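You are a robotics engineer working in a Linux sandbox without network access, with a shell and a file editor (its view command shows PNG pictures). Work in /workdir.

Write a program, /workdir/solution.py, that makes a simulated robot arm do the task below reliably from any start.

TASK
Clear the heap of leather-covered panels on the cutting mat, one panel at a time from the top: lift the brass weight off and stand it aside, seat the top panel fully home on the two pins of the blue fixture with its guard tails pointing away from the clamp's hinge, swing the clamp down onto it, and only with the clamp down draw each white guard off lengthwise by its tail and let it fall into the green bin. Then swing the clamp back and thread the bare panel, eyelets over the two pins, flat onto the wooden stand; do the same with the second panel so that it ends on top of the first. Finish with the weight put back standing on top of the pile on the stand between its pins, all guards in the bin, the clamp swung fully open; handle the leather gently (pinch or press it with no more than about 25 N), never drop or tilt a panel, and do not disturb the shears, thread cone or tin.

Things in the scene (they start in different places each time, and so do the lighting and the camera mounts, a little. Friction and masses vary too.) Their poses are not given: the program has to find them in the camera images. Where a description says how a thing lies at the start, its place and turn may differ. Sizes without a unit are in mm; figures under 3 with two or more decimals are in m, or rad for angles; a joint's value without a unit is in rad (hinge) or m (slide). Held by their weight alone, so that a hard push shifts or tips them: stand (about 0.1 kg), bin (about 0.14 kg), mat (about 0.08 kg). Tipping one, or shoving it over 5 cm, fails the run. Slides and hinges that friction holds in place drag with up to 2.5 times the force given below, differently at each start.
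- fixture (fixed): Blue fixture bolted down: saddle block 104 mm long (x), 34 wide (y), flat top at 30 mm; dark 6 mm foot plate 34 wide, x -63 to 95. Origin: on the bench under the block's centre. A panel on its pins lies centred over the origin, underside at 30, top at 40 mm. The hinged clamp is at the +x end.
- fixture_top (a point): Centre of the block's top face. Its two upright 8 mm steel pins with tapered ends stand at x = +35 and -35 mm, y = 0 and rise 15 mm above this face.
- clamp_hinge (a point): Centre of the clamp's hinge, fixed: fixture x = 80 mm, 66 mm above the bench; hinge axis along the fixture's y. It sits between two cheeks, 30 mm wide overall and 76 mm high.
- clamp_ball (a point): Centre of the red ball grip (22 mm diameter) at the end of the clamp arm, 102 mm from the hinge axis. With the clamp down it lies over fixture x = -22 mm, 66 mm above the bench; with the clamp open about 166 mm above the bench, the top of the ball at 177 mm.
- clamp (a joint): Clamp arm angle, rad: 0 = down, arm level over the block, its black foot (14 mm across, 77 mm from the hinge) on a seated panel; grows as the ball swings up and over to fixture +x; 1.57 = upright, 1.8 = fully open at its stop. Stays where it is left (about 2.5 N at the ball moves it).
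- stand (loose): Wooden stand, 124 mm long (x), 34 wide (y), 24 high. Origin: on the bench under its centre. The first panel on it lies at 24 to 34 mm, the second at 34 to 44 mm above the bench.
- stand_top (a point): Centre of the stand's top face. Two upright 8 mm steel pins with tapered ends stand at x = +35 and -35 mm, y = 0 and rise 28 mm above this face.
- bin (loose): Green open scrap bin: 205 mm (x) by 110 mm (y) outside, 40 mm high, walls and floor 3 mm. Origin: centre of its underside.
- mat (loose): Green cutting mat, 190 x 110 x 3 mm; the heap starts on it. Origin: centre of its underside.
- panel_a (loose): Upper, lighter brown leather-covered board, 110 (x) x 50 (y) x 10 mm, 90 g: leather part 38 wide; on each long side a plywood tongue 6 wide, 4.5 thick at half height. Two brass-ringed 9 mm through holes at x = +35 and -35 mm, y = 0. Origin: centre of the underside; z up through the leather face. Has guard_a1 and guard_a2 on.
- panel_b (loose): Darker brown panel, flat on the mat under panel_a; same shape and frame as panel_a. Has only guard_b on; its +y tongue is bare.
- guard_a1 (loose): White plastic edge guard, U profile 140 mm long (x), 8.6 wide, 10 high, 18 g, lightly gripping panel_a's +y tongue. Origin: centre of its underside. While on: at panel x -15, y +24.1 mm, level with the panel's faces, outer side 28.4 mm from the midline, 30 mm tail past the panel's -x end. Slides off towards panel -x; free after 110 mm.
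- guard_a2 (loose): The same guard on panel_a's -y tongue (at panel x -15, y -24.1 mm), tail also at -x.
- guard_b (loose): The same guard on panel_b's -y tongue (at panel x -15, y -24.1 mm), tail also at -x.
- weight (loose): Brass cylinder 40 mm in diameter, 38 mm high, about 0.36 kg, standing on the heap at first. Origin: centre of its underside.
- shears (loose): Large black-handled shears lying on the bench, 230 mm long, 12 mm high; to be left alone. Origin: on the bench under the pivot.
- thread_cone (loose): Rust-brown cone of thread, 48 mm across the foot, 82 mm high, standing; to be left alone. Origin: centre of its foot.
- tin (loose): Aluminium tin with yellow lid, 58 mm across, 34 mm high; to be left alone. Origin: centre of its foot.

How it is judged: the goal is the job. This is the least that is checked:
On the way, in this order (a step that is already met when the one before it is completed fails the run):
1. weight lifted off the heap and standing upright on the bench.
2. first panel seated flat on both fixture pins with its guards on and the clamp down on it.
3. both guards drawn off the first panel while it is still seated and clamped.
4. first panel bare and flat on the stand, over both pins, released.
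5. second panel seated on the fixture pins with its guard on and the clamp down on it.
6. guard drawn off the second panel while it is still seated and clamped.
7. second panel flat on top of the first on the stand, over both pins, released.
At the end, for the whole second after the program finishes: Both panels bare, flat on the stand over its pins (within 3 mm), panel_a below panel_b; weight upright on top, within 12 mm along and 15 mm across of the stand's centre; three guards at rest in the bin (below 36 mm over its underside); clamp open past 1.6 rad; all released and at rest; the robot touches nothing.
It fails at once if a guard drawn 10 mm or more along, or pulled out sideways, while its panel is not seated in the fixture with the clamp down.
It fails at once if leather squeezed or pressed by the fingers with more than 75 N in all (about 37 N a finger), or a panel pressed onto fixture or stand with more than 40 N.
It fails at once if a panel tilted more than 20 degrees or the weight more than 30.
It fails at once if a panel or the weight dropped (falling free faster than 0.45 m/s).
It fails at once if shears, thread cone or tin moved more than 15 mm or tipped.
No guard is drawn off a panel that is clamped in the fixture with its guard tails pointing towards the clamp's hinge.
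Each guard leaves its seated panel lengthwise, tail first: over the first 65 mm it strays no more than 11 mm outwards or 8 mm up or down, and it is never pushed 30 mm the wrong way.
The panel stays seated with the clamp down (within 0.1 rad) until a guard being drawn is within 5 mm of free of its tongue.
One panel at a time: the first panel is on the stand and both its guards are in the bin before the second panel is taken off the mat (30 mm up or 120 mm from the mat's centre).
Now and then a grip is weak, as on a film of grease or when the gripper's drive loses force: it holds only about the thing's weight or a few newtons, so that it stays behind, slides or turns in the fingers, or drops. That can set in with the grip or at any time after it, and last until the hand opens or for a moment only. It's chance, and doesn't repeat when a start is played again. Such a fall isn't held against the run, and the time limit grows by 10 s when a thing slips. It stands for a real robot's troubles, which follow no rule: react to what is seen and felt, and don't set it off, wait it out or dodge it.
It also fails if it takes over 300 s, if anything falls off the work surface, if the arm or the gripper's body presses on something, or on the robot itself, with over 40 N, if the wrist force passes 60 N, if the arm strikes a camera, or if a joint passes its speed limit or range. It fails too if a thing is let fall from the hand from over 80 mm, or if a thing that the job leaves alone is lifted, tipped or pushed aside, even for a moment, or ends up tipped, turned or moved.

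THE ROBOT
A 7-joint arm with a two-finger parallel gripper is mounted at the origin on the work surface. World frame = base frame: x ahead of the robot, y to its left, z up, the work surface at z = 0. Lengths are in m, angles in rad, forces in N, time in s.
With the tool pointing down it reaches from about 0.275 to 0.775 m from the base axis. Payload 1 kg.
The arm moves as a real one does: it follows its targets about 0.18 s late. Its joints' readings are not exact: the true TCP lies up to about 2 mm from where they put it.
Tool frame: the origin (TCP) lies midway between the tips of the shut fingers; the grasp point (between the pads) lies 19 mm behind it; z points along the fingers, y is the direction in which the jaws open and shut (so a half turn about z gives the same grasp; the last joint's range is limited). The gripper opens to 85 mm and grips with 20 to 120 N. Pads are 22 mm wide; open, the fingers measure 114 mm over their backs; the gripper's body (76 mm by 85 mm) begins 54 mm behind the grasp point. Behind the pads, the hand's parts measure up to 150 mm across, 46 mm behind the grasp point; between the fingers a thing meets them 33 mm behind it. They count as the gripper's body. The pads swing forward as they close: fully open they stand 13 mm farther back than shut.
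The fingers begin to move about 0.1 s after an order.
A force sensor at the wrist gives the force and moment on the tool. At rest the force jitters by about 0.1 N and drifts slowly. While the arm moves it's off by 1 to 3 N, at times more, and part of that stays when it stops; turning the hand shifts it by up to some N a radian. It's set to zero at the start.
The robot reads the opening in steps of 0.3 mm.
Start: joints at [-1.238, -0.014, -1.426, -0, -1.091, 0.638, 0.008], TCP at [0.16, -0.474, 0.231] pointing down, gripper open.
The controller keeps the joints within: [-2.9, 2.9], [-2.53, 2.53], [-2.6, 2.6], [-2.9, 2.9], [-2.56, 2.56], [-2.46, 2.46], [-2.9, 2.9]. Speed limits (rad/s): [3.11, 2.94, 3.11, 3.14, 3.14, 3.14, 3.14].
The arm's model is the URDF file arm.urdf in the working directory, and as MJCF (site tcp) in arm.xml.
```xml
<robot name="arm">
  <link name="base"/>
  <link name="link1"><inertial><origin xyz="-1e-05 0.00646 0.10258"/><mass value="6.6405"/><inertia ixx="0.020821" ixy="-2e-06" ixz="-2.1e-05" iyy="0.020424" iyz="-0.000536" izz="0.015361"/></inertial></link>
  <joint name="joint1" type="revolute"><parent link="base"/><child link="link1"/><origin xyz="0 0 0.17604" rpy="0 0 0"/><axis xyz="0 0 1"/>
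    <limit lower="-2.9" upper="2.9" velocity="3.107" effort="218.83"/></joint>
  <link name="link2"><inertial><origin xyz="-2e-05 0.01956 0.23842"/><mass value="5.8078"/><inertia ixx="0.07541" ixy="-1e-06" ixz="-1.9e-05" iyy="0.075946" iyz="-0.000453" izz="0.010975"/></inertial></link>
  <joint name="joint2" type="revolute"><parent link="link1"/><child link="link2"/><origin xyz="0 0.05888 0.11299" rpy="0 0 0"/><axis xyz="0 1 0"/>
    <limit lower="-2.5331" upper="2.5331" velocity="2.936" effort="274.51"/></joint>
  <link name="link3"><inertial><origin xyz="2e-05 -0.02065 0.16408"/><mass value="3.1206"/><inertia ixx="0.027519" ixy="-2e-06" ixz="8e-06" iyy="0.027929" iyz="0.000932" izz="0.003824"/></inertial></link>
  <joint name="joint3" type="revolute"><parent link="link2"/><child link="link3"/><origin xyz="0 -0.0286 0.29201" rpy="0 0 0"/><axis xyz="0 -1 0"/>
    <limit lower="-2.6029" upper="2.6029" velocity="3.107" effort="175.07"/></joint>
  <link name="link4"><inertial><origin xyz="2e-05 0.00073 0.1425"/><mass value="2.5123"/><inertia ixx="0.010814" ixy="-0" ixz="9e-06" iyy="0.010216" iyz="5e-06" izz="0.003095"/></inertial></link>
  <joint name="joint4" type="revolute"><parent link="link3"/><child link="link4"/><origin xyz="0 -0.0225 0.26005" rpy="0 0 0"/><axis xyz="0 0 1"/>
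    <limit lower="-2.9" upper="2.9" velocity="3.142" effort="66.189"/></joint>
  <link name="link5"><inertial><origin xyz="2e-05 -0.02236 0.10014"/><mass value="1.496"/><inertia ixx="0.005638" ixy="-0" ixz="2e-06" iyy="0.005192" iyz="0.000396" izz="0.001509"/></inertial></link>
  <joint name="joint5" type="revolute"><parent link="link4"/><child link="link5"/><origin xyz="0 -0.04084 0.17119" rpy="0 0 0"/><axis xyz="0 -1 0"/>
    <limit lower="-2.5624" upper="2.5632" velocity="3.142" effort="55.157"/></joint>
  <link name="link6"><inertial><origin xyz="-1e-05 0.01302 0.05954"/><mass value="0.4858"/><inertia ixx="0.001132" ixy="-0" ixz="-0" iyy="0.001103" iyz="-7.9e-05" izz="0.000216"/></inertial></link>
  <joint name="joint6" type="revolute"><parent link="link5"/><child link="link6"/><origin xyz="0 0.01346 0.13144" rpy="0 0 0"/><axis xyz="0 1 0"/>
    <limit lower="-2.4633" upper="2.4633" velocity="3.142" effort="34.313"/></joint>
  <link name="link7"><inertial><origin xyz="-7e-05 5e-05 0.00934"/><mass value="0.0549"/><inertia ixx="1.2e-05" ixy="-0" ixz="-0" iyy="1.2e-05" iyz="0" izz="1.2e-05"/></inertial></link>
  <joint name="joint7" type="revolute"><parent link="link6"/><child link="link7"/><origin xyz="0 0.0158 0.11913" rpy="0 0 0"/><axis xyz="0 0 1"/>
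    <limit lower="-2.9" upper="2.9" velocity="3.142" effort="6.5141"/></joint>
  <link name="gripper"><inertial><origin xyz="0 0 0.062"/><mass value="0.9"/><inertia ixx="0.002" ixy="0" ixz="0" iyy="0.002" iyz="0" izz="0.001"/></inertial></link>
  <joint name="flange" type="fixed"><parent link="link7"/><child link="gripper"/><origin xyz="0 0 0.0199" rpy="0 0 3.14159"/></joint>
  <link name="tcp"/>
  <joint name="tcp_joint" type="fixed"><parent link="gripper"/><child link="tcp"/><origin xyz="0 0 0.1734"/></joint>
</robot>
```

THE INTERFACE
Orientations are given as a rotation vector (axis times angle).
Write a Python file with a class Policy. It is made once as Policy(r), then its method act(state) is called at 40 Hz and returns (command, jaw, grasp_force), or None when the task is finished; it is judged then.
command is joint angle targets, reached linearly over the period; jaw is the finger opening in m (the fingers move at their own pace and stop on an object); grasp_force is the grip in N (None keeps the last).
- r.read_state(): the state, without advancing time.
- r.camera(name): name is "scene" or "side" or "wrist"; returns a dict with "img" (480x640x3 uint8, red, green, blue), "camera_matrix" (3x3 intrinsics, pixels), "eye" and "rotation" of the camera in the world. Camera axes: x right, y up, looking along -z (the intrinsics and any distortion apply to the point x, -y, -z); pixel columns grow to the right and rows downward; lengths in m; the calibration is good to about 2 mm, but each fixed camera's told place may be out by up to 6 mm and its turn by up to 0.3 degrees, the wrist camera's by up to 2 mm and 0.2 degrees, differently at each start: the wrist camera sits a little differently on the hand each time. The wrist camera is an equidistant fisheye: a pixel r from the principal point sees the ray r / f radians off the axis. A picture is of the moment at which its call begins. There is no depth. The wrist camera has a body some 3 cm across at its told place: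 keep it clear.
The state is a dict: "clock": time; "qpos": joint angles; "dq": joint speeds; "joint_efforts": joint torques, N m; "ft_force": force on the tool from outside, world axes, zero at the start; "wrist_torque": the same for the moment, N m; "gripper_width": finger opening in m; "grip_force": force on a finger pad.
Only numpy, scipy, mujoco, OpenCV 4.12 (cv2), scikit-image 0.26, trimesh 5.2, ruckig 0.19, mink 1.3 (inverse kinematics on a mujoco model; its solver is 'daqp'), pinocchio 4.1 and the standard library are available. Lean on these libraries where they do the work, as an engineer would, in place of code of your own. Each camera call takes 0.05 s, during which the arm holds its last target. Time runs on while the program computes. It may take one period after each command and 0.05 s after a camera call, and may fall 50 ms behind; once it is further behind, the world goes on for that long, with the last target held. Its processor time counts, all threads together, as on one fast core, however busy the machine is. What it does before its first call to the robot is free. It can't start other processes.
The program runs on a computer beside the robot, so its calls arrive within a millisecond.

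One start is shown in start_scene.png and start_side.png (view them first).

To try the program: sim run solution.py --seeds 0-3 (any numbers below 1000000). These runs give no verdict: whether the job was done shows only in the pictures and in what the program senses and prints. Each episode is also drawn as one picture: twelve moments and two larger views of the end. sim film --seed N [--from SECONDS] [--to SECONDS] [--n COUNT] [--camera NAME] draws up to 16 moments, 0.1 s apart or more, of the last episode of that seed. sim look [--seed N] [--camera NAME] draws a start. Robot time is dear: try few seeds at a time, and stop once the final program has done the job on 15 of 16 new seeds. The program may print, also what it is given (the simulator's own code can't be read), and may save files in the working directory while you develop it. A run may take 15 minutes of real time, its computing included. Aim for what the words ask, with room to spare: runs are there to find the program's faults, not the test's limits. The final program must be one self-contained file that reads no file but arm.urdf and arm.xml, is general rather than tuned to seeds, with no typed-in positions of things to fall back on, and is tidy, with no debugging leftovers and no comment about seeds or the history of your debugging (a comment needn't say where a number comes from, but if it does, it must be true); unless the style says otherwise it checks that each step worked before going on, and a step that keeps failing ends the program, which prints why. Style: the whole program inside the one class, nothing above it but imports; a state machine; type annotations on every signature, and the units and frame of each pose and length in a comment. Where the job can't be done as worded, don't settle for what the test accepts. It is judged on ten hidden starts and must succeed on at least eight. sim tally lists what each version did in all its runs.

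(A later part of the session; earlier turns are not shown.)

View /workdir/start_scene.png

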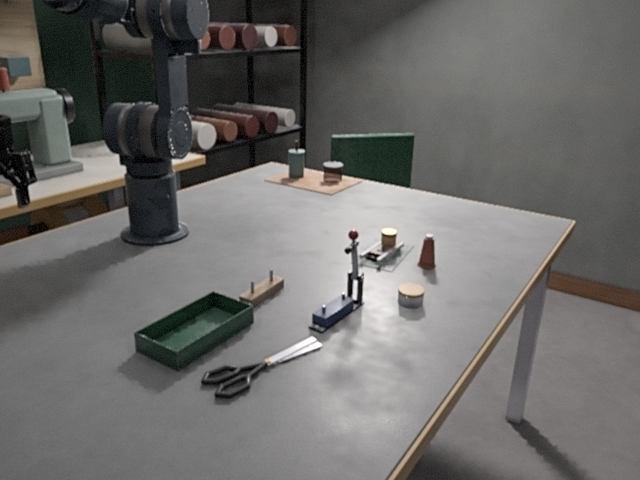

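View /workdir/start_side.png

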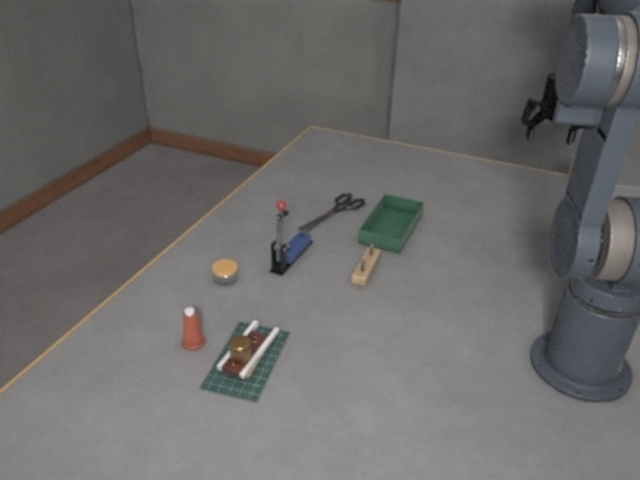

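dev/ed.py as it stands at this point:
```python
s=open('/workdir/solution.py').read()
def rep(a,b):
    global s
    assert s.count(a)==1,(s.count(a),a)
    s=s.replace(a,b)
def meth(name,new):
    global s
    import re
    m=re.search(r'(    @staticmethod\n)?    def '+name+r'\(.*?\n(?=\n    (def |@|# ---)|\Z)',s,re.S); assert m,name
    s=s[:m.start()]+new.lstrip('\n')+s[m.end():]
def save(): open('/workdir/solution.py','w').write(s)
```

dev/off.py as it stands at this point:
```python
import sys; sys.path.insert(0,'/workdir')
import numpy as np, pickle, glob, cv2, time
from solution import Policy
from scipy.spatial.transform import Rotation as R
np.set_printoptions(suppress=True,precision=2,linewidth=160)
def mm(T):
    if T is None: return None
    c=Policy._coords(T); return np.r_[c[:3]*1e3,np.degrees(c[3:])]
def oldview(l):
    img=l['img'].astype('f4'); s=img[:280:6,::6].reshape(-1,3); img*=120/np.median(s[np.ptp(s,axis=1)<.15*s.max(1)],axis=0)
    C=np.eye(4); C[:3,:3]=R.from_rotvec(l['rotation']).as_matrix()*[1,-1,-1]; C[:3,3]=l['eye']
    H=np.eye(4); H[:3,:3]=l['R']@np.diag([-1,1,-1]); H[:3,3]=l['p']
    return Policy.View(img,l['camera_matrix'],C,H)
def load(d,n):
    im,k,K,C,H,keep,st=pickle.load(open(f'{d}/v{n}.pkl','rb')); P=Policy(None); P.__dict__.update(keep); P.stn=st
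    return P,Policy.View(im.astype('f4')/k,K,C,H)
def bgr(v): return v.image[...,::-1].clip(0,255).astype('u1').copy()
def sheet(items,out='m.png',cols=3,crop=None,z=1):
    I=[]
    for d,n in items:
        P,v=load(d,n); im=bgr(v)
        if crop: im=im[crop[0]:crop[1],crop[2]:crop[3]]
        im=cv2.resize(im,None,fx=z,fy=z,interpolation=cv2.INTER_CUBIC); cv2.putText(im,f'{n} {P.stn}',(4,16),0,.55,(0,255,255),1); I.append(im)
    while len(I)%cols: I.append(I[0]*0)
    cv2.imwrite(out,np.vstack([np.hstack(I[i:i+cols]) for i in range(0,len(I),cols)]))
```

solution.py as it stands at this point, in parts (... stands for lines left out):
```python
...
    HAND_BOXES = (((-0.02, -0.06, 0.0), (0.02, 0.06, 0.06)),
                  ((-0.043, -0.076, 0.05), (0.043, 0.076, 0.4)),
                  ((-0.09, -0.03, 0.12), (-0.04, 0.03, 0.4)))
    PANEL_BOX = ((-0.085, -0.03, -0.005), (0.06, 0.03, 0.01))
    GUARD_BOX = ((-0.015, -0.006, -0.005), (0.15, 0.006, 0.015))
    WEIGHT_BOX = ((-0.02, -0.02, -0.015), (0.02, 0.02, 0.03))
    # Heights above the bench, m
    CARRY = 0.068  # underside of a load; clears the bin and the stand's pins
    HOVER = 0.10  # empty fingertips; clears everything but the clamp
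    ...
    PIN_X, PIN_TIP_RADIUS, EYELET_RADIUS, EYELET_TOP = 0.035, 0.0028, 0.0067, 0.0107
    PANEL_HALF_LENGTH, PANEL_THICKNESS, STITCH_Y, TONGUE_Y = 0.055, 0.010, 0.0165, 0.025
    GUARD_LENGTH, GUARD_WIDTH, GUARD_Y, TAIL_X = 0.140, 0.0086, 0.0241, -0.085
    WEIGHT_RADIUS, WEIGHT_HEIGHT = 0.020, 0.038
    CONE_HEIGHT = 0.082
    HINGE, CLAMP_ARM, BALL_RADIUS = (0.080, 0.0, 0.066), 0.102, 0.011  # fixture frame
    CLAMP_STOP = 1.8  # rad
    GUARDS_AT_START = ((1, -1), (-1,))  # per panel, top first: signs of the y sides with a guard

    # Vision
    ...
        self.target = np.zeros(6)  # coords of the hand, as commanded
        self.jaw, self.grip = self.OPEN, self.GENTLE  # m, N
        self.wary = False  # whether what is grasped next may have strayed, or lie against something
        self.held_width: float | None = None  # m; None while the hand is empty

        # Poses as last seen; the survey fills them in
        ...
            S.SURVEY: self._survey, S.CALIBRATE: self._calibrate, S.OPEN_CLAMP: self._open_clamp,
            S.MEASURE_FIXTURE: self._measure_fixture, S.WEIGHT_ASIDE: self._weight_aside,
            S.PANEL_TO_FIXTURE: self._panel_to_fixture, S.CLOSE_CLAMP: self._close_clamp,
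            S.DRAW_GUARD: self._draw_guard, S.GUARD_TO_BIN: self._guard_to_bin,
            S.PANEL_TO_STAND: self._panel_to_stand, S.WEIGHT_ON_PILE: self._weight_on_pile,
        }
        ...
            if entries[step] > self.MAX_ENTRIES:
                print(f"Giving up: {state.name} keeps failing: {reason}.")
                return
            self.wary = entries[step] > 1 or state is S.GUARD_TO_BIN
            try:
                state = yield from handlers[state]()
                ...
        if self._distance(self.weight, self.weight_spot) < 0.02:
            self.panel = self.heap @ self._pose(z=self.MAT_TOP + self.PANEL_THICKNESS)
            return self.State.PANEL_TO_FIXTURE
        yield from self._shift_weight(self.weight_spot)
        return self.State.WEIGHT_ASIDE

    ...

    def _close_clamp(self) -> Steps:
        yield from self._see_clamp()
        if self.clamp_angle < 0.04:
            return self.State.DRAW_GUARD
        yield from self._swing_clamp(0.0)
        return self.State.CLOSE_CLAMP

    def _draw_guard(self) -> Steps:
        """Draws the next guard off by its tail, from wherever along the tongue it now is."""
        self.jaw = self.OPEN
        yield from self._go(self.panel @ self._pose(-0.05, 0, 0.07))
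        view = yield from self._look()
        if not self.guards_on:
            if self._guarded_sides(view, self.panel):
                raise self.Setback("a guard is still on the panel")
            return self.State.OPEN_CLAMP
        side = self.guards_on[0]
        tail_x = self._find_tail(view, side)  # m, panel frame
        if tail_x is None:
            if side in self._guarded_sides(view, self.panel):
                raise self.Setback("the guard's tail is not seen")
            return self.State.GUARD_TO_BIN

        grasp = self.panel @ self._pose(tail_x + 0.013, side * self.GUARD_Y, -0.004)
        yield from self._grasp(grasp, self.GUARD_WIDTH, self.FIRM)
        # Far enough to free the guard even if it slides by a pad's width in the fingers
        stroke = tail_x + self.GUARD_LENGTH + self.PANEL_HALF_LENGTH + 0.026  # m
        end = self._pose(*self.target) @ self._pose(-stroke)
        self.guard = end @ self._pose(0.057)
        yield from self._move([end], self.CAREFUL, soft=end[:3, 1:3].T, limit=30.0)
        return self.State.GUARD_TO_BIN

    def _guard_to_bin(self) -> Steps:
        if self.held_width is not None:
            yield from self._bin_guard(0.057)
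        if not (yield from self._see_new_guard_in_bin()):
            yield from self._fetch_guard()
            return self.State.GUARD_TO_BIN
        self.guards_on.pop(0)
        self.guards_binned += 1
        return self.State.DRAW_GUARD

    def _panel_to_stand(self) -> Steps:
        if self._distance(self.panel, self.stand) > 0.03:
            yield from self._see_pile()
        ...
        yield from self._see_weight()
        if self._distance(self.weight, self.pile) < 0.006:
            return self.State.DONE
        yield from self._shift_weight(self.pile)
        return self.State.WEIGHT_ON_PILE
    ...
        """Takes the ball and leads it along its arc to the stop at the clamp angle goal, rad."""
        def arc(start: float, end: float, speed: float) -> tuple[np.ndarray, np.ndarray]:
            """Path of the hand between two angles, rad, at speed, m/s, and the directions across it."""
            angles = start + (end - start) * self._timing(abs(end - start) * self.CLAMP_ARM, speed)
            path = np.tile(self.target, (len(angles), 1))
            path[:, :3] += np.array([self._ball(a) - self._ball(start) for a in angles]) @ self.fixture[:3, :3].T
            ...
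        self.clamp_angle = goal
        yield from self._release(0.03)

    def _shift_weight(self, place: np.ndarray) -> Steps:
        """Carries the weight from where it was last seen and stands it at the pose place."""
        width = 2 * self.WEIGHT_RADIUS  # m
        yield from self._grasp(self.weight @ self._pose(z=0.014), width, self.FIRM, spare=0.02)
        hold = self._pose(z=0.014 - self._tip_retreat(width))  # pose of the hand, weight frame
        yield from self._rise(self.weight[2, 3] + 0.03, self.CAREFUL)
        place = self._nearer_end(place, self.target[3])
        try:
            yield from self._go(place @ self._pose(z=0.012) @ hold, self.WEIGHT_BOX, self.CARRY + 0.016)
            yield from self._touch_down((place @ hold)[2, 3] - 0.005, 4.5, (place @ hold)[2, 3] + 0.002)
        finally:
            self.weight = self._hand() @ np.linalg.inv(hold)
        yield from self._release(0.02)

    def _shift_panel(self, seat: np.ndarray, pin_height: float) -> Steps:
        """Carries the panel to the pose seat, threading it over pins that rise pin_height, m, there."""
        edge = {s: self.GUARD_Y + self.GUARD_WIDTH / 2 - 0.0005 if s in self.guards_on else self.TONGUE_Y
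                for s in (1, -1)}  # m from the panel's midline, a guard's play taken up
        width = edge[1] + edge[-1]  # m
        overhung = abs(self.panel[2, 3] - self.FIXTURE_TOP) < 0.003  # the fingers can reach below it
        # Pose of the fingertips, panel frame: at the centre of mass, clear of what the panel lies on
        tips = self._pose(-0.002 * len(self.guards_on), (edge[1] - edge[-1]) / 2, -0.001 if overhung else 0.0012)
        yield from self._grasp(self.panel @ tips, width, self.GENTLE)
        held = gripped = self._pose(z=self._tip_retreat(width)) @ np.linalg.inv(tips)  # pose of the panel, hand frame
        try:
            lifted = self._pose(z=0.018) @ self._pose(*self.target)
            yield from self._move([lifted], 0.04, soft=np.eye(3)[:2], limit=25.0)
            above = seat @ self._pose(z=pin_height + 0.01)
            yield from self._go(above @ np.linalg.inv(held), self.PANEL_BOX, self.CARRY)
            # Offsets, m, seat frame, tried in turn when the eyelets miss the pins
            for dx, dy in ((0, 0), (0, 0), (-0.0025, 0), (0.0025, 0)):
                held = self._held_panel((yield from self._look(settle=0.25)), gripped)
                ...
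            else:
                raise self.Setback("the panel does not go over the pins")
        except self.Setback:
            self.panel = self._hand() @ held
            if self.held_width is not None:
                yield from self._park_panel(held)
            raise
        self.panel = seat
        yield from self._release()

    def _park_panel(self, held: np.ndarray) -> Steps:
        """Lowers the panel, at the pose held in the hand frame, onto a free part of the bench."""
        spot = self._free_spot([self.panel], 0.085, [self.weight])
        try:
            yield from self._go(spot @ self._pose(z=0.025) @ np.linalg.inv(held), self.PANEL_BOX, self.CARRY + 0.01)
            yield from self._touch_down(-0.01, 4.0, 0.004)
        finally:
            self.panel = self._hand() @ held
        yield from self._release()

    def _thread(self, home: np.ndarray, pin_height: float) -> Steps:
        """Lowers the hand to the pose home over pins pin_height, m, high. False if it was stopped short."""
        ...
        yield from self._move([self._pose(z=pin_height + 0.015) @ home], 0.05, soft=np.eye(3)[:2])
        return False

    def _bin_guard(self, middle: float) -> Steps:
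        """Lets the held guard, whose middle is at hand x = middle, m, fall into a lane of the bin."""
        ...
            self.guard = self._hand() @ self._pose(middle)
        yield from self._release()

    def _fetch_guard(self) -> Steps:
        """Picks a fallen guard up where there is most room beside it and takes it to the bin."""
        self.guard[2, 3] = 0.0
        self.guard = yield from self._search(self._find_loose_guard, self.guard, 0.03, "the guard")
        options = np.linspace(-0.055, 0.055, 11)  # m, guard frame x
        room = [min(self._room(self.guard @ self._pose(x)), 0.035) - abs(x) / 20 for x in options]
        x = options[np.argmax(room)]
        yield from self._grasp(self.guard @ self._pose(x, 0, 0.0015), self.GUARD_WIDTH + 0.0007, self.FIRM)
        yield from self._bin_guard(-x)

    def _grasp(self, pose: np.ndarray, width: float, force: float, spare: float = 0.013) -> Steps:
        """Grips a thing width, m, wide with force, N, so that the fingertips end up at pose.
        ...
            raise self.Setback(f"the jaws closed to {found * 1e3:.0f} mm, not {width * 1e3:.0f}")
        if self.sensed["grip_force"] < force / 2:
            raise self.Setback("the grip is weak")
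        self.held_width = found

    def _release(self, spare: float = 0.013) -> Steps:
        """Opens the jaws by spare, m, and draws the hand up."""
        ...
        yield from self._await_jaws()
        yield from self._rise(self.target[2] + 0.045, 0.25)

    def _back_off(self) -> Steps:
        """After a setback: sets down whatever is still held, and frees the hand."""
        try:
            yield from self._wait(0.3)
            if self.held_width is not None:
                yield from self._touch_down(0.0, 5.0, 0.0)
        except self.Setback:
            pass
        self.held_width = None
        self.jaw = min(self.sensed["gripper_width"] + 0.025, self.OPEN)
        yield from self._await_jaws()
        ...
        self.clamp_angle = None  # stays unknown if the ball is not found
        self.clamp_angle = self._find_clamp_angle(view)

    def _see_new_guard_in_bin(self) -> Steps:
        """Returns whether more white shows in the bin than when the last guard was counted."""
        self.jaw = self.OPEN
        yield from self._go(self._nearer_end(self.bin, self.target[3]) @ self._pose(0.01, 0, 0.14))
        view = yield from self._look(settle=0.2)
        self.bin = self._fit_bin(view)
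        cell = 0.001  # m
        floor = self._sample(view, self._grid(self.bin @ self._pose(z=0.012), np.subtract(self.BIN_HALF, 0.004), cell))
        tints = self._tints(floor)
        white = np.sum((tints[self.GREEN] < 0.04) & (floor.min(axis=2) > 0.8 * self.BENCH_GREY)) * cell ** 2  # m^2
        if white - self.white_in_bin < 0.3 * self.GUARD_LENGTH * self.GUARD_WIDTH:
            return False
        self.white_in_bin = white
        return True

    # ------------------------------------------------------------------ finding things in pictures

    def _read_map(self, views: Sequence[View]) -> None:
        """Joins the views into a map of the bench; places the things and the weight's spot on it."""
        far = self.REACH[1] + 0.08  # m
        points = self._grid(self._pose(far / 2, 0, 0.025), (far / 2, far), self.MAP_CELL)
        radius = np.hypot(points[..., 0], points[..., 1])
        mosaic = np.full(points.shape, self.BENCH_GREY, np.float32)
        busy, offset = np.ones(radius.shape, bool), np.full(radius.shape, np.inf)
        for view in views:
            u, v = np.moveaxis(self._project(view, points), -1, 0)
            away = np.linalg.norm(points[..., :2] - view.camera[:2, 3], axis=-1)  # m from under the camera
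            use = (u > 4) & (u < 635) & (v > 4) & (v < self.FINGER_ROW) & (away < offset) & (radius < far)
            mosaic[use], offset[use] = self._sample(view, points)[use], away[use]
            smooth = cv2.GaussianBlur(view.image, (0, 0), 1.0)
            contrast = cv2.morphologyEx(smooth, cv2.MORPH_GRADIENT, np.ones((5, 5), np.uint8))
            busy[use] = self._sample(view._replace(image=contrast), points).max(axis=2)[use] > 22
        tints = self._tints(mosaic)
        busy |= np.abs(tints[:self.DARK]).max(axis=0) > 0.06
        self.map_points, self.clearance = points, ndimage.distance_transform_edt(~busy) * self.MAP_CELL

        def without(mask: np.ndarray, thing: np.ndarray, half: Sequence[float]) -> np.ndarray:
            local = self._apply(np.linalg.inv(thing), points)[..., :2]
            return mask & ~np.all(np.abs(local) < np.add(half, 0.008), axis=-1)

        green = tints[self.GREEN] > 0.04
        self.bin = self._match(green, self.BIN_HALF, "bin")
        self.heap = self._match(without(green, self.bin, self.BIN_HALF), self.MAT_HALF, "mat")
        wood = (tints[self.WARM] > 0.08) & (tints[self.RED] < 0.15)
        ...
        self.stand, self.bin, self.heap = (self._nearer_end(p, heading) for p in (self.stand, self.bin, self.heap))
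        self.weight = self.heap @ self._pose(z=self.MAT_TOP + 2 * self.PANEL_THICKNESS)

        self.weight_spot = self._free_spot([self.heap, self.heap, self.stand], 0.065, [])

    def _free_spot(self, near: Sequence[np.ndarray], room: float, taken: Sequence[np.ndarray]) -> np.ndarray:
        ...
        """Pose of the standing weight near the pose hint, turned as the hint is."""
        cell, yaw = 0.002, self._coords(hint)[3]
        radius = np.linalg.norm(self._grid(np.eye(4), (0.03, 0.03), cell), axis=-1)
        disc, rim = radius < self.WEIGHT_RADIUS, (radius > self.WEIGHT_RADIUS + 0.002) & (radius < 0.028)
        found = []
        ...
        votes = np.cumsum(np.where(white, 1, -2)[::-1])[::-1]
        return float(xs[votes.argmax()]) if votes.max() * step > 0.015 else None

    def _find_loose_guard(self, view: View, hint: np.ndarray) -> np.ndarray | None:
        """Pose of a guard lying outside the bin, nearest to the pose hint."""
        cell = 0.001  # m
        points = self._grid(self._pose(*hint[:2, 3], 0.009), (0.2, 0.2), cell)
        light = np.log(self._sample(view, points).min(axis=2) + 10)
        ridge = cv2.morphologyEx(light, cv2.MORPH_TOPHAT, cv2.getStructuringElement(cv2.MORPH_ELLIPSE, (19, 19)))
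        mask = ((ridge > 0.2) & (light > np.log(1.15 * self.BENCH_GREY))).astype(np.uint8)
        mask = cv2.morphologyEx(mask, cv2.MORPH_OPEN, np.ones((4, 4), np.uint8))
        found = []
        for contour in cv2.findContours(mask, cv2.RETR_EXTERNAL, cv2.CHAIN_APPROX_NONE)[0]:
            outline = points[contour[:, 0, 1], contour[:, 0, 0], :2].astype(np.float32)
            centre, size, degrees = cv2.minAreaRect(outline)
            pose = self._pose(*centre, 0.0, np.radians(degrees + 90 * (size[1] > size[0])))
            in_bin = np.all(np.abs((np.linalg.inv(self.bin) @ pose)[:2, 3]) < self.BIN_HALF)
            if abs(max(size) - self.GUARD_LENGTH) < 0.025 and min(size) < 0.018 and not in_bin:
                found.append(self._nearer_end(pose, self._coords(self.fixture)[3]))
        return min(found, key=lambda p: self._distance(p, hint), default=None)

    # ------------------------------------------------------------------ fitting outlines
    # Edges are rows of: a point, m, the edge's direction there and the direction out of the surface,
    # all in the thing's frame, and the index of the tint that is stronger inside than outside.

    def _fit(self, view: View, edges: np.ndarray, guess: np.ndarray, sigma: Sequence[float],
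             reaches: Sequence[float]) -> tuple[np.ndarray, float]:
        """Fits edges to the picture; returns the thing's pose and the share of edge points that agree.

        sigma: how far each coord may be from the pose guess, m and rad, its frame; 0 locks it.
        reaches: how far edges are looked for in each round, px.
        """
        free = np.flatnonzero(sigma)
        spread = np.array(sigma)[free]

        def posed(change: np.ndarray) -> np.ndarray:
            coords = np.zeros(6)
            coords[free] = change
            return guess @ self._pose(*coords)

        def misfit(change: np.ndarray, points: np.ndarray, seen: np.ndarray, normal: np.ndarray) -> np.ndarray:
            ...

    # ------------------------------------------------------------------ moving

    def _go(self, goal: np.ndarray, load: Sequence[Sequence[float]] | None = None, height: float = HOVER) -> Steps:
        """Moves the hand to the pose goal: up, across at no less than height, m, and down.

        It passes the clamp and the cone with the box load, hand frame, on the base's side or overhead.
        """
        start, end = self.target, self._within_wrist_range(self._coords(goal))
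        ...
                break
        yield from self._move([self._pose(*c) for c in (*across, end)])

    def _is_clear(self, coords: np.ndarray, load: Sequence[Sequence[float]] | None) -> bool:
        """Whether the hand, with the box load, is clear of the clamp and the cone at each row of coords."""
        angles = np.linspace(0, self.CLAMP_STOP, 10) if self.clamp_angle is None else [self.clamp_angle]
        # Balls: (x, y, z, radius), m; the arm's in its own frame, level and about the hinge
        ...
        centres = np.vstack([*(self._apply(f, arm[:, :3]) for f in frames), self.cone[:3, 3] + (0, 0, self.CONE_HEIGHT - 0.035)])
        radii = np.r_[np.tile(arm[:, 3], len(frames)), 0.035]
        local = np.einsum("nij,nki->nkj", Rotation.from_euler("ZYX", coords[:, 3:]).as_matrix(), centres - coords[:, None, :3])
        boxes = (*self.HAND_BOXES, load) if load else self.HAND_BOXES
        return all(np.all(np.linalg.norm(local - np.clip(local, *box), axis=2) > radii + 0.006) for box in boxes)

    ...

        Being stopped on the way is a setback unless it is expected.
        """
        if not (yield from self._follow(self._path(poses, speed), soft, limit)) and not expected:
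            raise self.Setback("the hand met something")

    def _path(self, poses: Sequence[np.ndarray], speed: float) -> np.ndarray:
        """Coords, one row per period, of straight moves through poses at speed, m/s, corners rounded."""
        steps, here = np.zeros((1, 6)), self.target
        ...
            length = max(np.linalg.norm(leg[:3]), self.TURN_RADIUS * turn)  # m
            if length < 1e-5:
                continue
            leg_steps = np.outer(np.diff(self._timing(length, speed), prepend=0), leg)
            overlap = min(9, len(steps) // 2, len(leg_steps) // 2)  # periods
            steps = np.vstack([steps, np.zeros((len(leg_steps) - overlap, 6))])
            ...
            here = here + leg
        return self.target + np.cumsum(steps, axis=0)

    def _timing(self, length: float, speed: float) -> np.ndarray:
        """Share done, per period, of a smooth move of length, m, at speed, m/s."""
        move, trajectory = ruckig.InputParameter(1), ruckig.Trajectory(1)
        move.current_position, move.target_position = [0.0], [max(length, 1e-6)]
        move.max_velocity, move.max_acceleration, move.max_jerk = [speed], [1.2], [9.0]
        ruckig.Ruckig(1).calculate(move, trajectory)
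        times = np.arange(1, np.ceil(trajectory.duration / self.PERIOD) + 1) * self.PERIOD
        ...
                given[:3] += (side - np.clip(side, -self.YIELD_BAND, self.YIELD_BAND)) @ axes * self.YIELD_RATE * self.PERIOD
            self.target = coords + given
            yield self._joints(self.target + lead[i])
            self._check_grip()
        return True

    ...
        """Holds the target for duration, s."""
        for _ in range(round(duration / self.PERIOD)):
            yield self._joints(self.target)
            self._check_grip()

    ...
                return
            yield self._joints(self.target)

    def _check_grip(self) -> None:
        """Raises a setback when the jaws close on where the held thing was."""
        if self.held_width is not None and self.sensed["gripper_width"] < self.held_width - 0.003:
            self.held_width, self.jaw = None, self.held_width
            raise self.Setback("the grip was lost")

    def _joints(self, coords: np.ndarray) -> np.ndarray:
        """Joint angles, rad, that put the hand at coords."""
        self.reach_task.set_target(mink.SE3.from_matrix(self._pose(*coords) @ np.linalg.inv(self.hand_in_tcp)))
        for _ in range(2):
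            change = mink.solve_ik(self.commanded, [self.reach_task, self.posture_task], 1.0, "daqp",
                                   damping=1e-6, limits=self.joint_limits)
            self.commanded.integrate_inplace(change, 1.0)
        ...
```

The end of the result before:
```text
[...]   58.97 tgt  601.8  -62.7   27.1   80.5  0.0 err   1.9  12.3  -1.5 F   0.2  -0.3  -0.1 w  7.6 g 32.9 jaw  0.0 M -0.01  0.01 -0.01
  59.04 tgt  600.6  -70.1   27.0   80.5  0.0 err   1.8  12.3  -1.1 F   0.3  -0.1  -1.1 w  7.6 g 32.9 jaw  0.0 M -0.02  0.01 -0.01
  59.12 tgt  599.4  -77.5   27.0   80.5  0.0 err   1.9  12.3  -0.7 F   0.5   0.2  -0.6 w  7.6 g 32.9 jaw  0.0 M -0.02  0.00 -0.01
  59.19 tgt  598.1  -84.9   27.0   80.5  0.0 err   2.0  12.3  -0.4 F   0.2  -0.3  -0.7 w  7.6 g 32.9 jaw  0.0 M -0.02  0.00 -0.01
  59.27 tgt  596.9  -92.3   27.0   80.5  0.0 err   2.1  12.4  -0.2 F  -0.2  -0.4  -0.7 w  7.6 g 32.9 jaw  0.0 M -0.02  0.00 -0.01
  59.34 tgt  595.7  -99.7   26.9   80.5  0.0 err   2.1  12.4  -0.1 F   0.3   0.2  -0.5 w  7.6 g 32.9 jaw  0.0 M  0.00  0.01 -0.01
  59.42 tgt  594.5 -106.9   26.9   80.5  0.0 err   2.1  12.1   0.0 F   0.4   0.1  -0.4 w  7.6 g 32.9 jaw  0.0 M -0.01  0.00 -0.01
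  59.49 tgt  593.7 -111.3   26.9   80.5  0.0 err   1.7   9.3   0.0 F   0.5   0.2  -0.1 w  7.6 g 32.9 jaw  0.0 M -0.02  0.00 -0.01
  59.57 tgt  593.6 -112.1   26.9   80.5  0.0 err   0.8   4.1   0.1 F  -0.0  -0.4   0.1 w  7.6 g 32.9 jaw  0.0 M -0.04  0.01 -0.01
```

```bash
cd /workdir/dev; python - <<'E'
from ed import *
# ---- loads
rep('''    # Robot
''','''    class Load(NamedTuple):
        """A kind of thing that is carried; lengths in m."""
        low: tuple[float, float, float]  # corners of a box around it, hand frame
        high: tuple[float, float, float]
        half_length: float  # of the stretch of bench it needs to be put down on
        room: float  # needed on all sides of that stretch

    # Robot
''')
rep("""    PANEL_BOX = ((-0.085, -0.03, -0.005), (0.06, 0.03, 0.01))
    GUARD_BOX = ((-0.015, -0.006, -0.005), (0.15, 0.006, 0.015))
    WEIGHT_BOX = ((-0.02, -0.02, -0.015), (0.02, 0.02, 0.03))
""","""    PANEL = Load((-0.085, -0.03, -0.005), (0.06, 0.03, 0.01), 0.045, 0.058)
    GUARD = Load((-0.015, -0.006, -0.005), (0.15, 0.006, 0.015), 0.06, 0.035)
    WEIGHT = Load((-0.02, -0.02, -0.015), (0.02, 0.02, 0.03), 0.0, 0.065)
""")
rep("""        self.held_width: float""","""        self.carry_on = False  # whether a weakening grip is no reason to break off the present move
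        self.held_width: float""")
meth('_draw_guard','''
    def _draw_guard(self) -> Steps:
        """Draws the next guard off by its tail, from wherever along the tongue it now is."""
        self.jaw = self.OPEN
        yield from self._go(self.panel @ self._pose(-0.05, 0, 0.07))
        view = yield from self._look(settle=0.25)
        guarded = self._guarded_sides(view, self.panel)
        if not self.guards_on:
            if guarded:
                raise self.Setback("a guard is still on the panel")
            return self.State.OPEN_CLAMP
        side = self.guards_on[0]
        tail_x = self._find_tail(view, side)  # m, panel frame
        if tail_x is None:
            if side in guarded:
                raise self.Setback("the guard's tail is not seen")
            return self.State.GUARD_TO_BIN
        self.clamp_angle = self._find_clamp_angle(view)
        if self.clamp_angle > self.CLAMP_DOWN + 0.02:
            return self.State.CLOSE_CLAMP

        tips = self.panel @ self._pose(tail_x + self.GUARD_LENGTH / 2 - self.TAIL_GRIP, side * self.GUARD_Y, -0.004)
        yield from self._grasp(tips, self.GUARD_WIDTH, self.FIRM)
        free = tips @ self._pose(-(tail_x + self.GUARD_LENGTH + self.PANEL_HALF_LENGTH))  # pose at which it comes off
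        held = self._pose(self.TAIL_GRIP, 0, 0.004)  # pose of the guard, hand frame
        self.guard = free @ held
        try:
            # Far enough to free the guard even if it slides by a pad's width in the fingers
            yield from self._move([free @ self._pose(-0.026)], self.CAREFUL, soft=free[:3, 1:3].T, limit=30.0)
        except self.Setback:
            if (np.linalg.inv(free) @ self._hand())[0, 3] < -0.01:
                self.guard = yield from self._rescue(self.GUARD, held)
            raise
        yield from self._bin_guard(held)
        return self.State.GUARD_TO_BIN
''')
meth('_guard_to_bin','''
    def _guard_to_bin(self) -> Steps:
        """Sees to it that the guard drawn last is in the bin."""
        if not (yield from self._see_new_guard_in_bin()):
            yield from self._fetch_guard()
            return self.State.GUARD_TO_BIN
        self.guards_on.pop(0)
        self.guards_binned += 1
        return self.State.DRAW_GUARD
''')
rep("if self.clamp_angle < 0.04:","if self.clamp_angle < self.CLAMP_DOWN:")
rep("    CLAMP_STOP = 1.8  # rad\n","    CLAMP_DOWN, CLAMP_STOP = 0.045, 1.8  # rad: counts as down below this; fully open\n")
rep("    WEIGHT_RADIUS,","    TAIL_GRIP = 0.057  # from a guard's middle to where its tail is gripped\n    WEIGHT_RADIUS,")
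meth('_shift_weight','''
    def _shift_weight(self, place: np.ndarray) -> Steps:
        """Carries the weight from where it was last seen and stands it at the pose place."""
        if self.wary and self.weight[2, 3] == 0:  # it may have fallen beside something: grip it where there is room
            turned = [self.weight @ self._pose(yaw=yaw) for yaw in np.radians((0, 45, -45, 90))]
            self.weight = max(turned, key=lambda p: min(0.025, *(self._room(p @ self._pose(y=y)) for y in (-0.036, 0.036))))
        width, depth = 2 * self.WEIGHT_RADIUS, 0.014  # m; m of fingertips above the weight's underside
        yield from self._grasp(self.weight @ self._pose(z=depth), width, self.FIRM, spare=0.02)
        held = self._pose(z=self._tip_retreat(width) - depth)  # pose of the weight, hand frame
        home = self._nearer_end(place, self.target[3]) @ np.linalg.inv(held)
        try:
            yield from self._rise(self.target[2] + 0.016, self.CAREFUL)
            yield from self._go(self._pose(z=0.012) @ home, self.WEIGHT, self.CARRY + depth + 0.002)
            self.carry_on = True
            yield from self._touch_down(home[2, 3] - 0.004, 4.5, home[2, 3] + 0.002)
        except self.Setback:
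            self.weight = yield from self._rescue(self.WEIGHT, held, [self.weight, place])
            raise
        self.weight = home @ held
        yield from self._release(0.02)
''')
rep("""            yield from self._go(above @ np.linalg.inv(held), self.PANEL_BOX, self.CARRY)
""","""            yield from self._go(above @ np.linalg.inv(held), self.PANEL, self.CARRY)
            self.carry_on, supports = True, []
""")
rep("""        try:
            lifted = self._pose(z=0.018)""","""        supports = [self.panel]
        try:
            lifted = self._pose(z=0.018)""")
rep("""            self.panel = self._hand() @ held
            if self.held_width is not None:
                yield from self._park_panel(held)
            raise""","""            self.panel = yield from self._rescue(self.PANEL, held, supports)
            raise""")
meth('_park_panel','''
    def _rescue(self, load: Load, held: np.ndarray, supports: Sequence[np.ndarray] = ()) -> Steps:
        """After a setback, lowers the load, at the pose held in the hand frame, if it is still there.

        It goes onto one of the poses supports that it is right above, or else onto a free part of
        the bench. Returns its pose where it was left or lost.
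        """
        self.carry_on = True
        here = self._pose(*self.target) @ held
        try:
            yield from self._wait(0.1)
            if self.held_width is not None:
                beneath = [self._nearer_end(p, self.target[3]) for p in supports if self._distance(p, here) < 0.004]
                spot = beneath[0] if beneath else self._free_spot([here], load)
                home = spot @ np.linalg.inv(held)
                if not beneath:
                    yield from self._go(self._pose(z=0.025) @ home, load, self.CARRY)
                elif self.target[2] > home[2, 3] + 0.02:
                    yield from self._move([self._pose(z=0.02) @ home], self.CAREFUL)
                yield from self._touch_down(max(home[2, 3] - 0.001, 0.001), 4.5, home[2, 3] + 0.002)
        except self.Setback as setback:
            print(f"{self.sensed['clock']:.1f} s, while putting it down: {setback}.")
        return self._hand() @ held
''')
meth('_bin_guard','''
    def _bin_guard(self, held: np.ndarray) -> Steps:
        """Lets the guard, at the pose held in the hand frame, fall into a lane of its own in the bin."""
        lane = (0.018, -0.018, 0.0)[self.guards_binned]  # m, bin frame y
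        drop = self._nearer_end(self.bin @ self._pose(0, lane, 0.022), self.target[3]) @ np.linalg.inv(held)
        try:
            yield from self._go(self._pose(z=0.04) @ drop, self.GUARD, self.CARRY + 0.004)
            self.carry_on = True
            yield from self._move([drop], 0.15, limit=6.0, expected=True)
        except self.Setback:
            self.guard = yield from self._rescue(self.GUARD, held)
            raise
        self.guard = drop @ held
        yield from self._release()
''')
meth('_fetch_guard','''
    def _fetch_guard(self) -> Steps:
        """Picks a fallen guard up where there is most room beside it and takes it to the bin."""
        yield from self._see_guard()
        options = [self._pose(x) for x in np.linspace(-0.055, 0.055, 11)]  # poses of the fingertips, guard frame
        tips = max(options, key=lambda p: min(self._room(self.guard @ p), 0.035) - abs(p[0, 3]) / 20)
        tips[2, 3] = max(0.0015 - (self.guard @ tips)[2, 3], 0.0)  # clear of the bench
        yield from self._grasp(self.guard @ tips, self.GUARD_WIDTH + 0.0007, self.FIRM)
        yield from self._bin_guard(np.linalg.inv(tips))
''')
meth('_back_off','''
    def _back_off(self) -> Steps:
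        """After a setback: opens the jaws and draws the hand clear."""
        self.jaw = min(max(self.sensed["gripper_width"], self.held_width or self.jaw) + 0.013, self.OPEN)
        self.held_width = None
        yield from self._await_jaws()
        lifted = self._pose(z=0.045) @ self._pose(*self.target)
        yield from self._move([lifted], self.CAREFUL, expected=True)
''')
rep("        self.held_width = found\n","        self.held_width, self.carry_on = found, False\n")
meth('_check_grip','''
    def _check_grip(self) -> None:
        """Raises a setback when the jaws close on where the held thing was, or their force fails."""
        if self.held_width is None:
            return
        if self.sensed["gripper_width"] < self.held_width - 0.003:
            self.held_width, self.jaw = None, self.held_width
            raise self.Setback("the grip was lost")
        if self.sensed["grip_force"] < self.grip / 3 and not self.carry_on:
            raise self.Setback("the grip has gone weak")
''')
# ---- map
rep("self._free_spot([self.heap, self.heap, self.stand], 0.065, [])","self._free_spot([self.heap, self.heap, self.stand], self.WEIGHT)")
meth('_free_spot','''
    def _free_spot(self, near: Sequence[np.ndarray], load: Load) -> np.ndarray:
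        """Pose on the bench, close to the poses near and turned like the fixture, with room for the load."""
        def distance(pose: np.ndarray) -> np.ndarray:
            return np.linalg.norm(self.map_points[..., :2] - pose[:2, 3], axis=-1)

        room = self.clearance  # m
        if load is not self.WEIGHT:
            room = np.minimum(room, distance(self.weight) - self.WEIGHT_RADIUS)
        room = np.min([ndimage.shift(room, along * self.fixture[:2, 0] / self.MAP_CELL, order=0)
                       for along in np.linspace(-load.half_length, load.half_length, 5)], axis=0)
        radius = distance(np.eye(4))  # m from the base axis
        free = (room > load.room) & (radius > self.REACH[0] + 0.04) & (radius < self.REACH[1] - 0.06)
        free &= distance(self.fixture @ self._pose(*self.HINGE)) > 0.17
        if not free.any():
            raise self.Setback("there is no free spot on the bench")
        way = sum(distance(pose) ** 2 for pose in near)
        return self._pose(*self.map_points[free][np.argmin(way[free]), :2], 0.0, self._coords(self.fixture)[3])
''')
rep("""        self.map_points, self.clearance = points, ndimage.distance_transform_edt(~busy) * self.MAP_CELL
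""","""        self.map_points = points
""")
rep("""        self.weight_spot = self._free""","""        busy = without(busy, self.bin, np.subtract(self.BIN_HALF, 0.014))
        self.clearance = ndimage.distance_transform_edt(~busy) * self.MAP_CELL
        self.weight_spot = self._free""")
# ---- guards
meth('_see_new_guard_in_bin','''
    def _see_new_guard_in_bin(self) -> Steps:
        """Returns whether more white shows in the bin than when the last guard was counted, none on its rim."""
        def white(points: np.ndarray) -> np.ndarray:
            colours = self._sample(view, points)
            return (self._tints(colours)[self.GREEN] < 0.04) & (colours.min(axis=2) > 0.8 * self.BENCH_GREY)

        self.jaw = self.OPEN
        yield from self._go(self._nearer_end(self.bin, self.target[3]) @ self._pose(0.04, 0, 0.14))
        view = yield from self._look(settle=0.2)
        self.bin = self._fit_bin(view)
        cell, inside = 0.001, np.subtract(self.BIN_HALF, 0.004)  # m
        area = white(self._grid(self.bin @ self._pose(z=0.012), inside - 0.001, cell)).sum() * cell ** 2  # m^2
        brim = white(self._grid(self.bin @ self._pose(z=self.BIN_TOP - 0.004), inside, cell))
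        on_rim = (brim.sum() - brim[1:-1, 1:-1].sum()) * cell > self.GUARD_WIDTH / 2
        if on_rim or area - self.white_in_bin < 0.3 * self.GUARD_LENGTH * self.GUARD_WIDTH:
            return False
        self.white_in_bin = area
        return True

    def _see_guard(self) -> Steps:
        """Finds a fallen guard; two views give the height of its ends, as it may lean on something."""
        x, y, _, yaw = self._coords(self.guard)[:4]
        flat = yield from self._search(self._find_loose_guard, self._pose(x, y, 0.0, yaw), self.CAMERA_BACK - 0.02, "the guard")
        sights = []  # per view: the camera's place and two points in line with the guard's ends, m, world frame
        for shift in (-0.03, 0.06):  # m, hand frame y
            yield from self._go(self._pose(*self.target) @ self._pose(y=shift, z=max(0.13 - self.target[2], 0)))
            view = yield from self._look()
            ends = self._loose_guard_ends(view, flat)
            if ends is None:
                raise self.Setback("the guard is hidden from one side")
            sights.append((view.camera[:3, 3], ends))
        (eye_a, ends_a), (eye_b, ends_b) = sights
        shares = [np.linalg.lstsq(np.column_stack([a - eye_a, eye_b - b]), eye_b - eye_a)[0][0] for a, b in zip(ends_a, ends_b)]
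        tops = eye_a + np.array(shares)[:, None] * (ends_a - eye_a)  # m, world frame
        if np.all(tops[:, 2] < 0.016):
            self.guard = flat
            return
        span = tops[1] - tops[0]
        pose = self._pose(*tops.mean(axis=0), np.arctan2(span[1], span[0]), -np.arcsin(span[2] / np.linalg.norm(span)))
        self.guard = pose @ self._pose(z=-self.PANEL_THICKNESS)
''')
meth('_find_loose_guard','''
    def _find_loose_guard(self, view: View, hint: np.ndarray) -> np.ndarray | None:
        """Pose of the stray guard nearest to the pose hint, if it lies flat on the bench."""
        ends = self._loose_guard_ends(view, hint)
        return None if ends is None else self._pose(*ends.mean(axis=0)[:2], 0.0, np.arctan2(*(ends[1] - ends[0])[1::-1]))

    def _loose_guard_ends(self, view: View, hint: np.ndarray) -> np.ndarray | None:
        """Ends, m, world frame, along the pose hint's x, of the nearest guard that is on no panel and not in the bin.

        They are placed at the height of a guard on the bench.
        """
        cell, eye, top = 0.001, view.camera[:3, 3], 0.009  # m; m, world frame; m
        points = self._grid(self._pose(*hint[:2, 3], top), (0.2, 0.2), cell)
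        colours = self._sample(view, points)
        light = np.log(colours.min(axis=2) + 10)
        ridge = cv2.morphologyEx(light, cv2.MORPH_TOPHAT, cv2.getStructuringElement(cv2.MORPH_ELLIPSE, (19, 19)))
        mask = (ridge > 0.2) & (colours.min(axis=2) > 1.05 * self.BENCH_GREY) & (self._tints(colours)[self.WARM] < 0.06)
        mask = cv2.morphologyEx(mask.astype(np.uint8), cv2.MORPH_OPEN, np.ones((4, 4), np.uint8))

        def is_stray(ends: np.ndarray) -> bool:
            in_bin = np.all(np.abs(self._apply(np.linalg.inv(self.bin), ends)[:, :2]) < self.BIN_HALF)
            on_heap = self.panels_done == 0 and np.linalg.norm(ends.mean(axis=0)[:2] - self.heap[:2, 3]) < 0.07
            raised = eye + (ends.mean(axis=0) - eye) * (eye[2] - self.FIXTURE_TOP - self.PANEL_THICKNESS) / (eye[2] - top)
            x, y, _ = self._apply(np.linalg.inv(self.panel), raised)
            on_panel = any(abs(x) < 0.04 and abs(y - side * self.GUARD_Y) < 0.005 for side in self.guards_on[1:])
            return not (in_bin or on_heap or on_panel)

        found = []
        for contour in cv2.findContours(mask, cv2.RETR_EXTERNAL, cv2.CHAIN_APPROX_NONE)[0]:
            centre, size, degrees = cv2.minAreaRect(points[contour[:, 0, 1], contour[:, 0, 0], :2].astype(np.float32))
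            pose = self._pose(*centre, top, np.radians(degrees + 90 * (size[1] > size[0])))
            ends = self._apply(self._nearer_end(pose, self._coords(hint)[3]), np.outer((-0.5, 0.5), (max(size), 0, 0)))
            if 0.85 < max(size) / self.GUARD_LENGTH < 1.3 and min(size) < 0.018 and is_stray(ends):
                found.append((self._distance(pose, hint), ends))
        return min(found, key=lambda f: f[0])[1] if found else None
''')
# ---- motion
s_=None
rep("def _go(self, goal: np.ndarray, load: Sequence[Sequence[float]] | None = None,","def _go(self, goal: np.ndarray, load: Load | None = None,")
rep("with the box load, hand frame, on the base's","with its load, on the base's")
rep("def _is_clear(self, coords: np.ndarray, load: Sequence[Sequence[float]] | None)","def _is_clear(self, coords: np.ndarray, load: Load | None)")
rep("with the box load, is clear","with its load, is clear")
rep("(*self.HAND_BOXES, load) if load","(*self.HAND_BOXES, (load.low, load.high)) if load")
rep("if not (yield from self._follow(self._path(poses, speed), soft, limit))","if not (yield from self._follow(self._path(poses, speed, soft is not None), soft, limit))")
rep("def _path(self, poses: Sequence[np.ndarray], speed: float)","def _path(self, poses: Sequence[np.ndarray], speed: float, gently: bool)")
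rep("self._timing(length, speed)","self._timing(length, speed, gently)")
rep("""    def _timing(self, length: float, speed: float) -> np.ndarray:
        \"\"\"Share done, per period, of a smooth move of length, m, at speed, m/s.\"\"\"
""","""    def _timing(self, length: float, speed: float, gently: bool) -> np.ndarray:
        \"\"\"Share done, per period, of a smooth move of length, m, at speed, m/s.

        Started gently, the arm strays less from its path while its joints break free.
        \"\"\"
""")
rep("[speed], [1.2], [9.0]","[speed], [0.18 if gently else 1.2], [9.0]")
rep("self.CLAMP_ARM, speed)","self.CLAMP_ARM, speed, gently=True)")
rep("self.wary = entries[step] > 1 or state is S.GUARD_TO_BIN","self.wary = entries[step] > 1 or state is S.GUARD_TO_BIN")
save()
E
cd ..; cat > dev/t8.py <<'E'
from off import *
import re
for d in sorted(glob.glob('data/r*'))[1:]:
    L=open(d+'/log.txt').read(); o=[]
    for n in re.findall(r'v(\d+) _find_tail',L):
        P,v=load(d,n); o.append(round(P._find_clamp_angle(v),3))
    for n in re.findall(r'v(\d+) _fit_bin',L):
        P,v=load(d,n); P.bin=P._fit_bin(v); c=P._sample(v,P._grid(P.bin@P._pose(z=.036),np.subtract(P.BIN_HALF,.004),.001)); w=(P._tints(c)[P.GREEN]<.04)&(c.min(2)>96); o.append(('rim',int(w.sum()-w[1:-1,1:-1].sum()), P._find_loose_guard(v,P.bin) is None))
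    V=[load(d,i)[1] for i in range(4)]; P=Policy(None); P._read_map(V)
    print(d,o,mm(P.weight_spot)[:2],mm(P._free_spot([P.fixture],P.PANEL))[:2],mm(P._free_spot([P.fixture@P._pose(-.15)],P.GUARD))[:2])
cv2.imwrite('m.png',cv2.resize((P.clearance*2500).clip(0,255).astype('u1'),None,fx=3,fy=3))
E
python dev/t8.py
```

View /workdir/m.png

```text
data/r221118667_9927 [] [424.  92.] [ 588. -116.] [ 624. -128.]
data/r221118752_9928 [0.02, 0.025, 0.04, ('rim', 0, True), ('rim', 0, True), ('rim', 0, True)] [416. 104.] [ 568. -168.] [ 640. -216.]
data/r222131339_15618 [0.03, 0.025, 0.02, ('rim', 0, True), ('rim', 0, True), ('rim', 0, True)] [364. 248.] [604. -64.] [588. -60.]
data/r222131341_15615 [] [356. 156.] [ 588. -180.] [ 588. -164.]
data/r222131341_15620 [] [424.  92.] [ 588. -116.] [ 624. -128.]
data/r222131662_15622 [0.015, 0.015, 0.015, 0.015, ('rim', 0, True), ('rim', 0, True), ('rim', 0, True)] [432. 188.] [368.   0.] [ 592. -176.]
data/r222800174_26032 [0.01, 0.01, 0.005, ('rim', 0, True), ('rim', 0, True), ('rim', 0, True)] [356. 156.] [ 588. -180.] [ 588. -164.]
data/r222800174_26034 [0.015, 0.005, 0.01, ('rim', 0, True), ('rim', 0, True), ('rim', 0, True)] [424.  92.] [ 588. -116.] [ 624. -128.]
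data/r222800264_26037 [0.025, 0.025, 0.03, 0.025, ('rim', 0, True), ('rim', 0, True), ('rim', 0, True)] [340. 160.] [ 540. -104.] [ 608. -116.]
data/r222800391_26042 [0.025, 0.025, 0.03, ('rim', 0, True), ('rim', 0, True), ('rim', 0, True)] [432. 232.] [552. -28.] [592. -88.]
```

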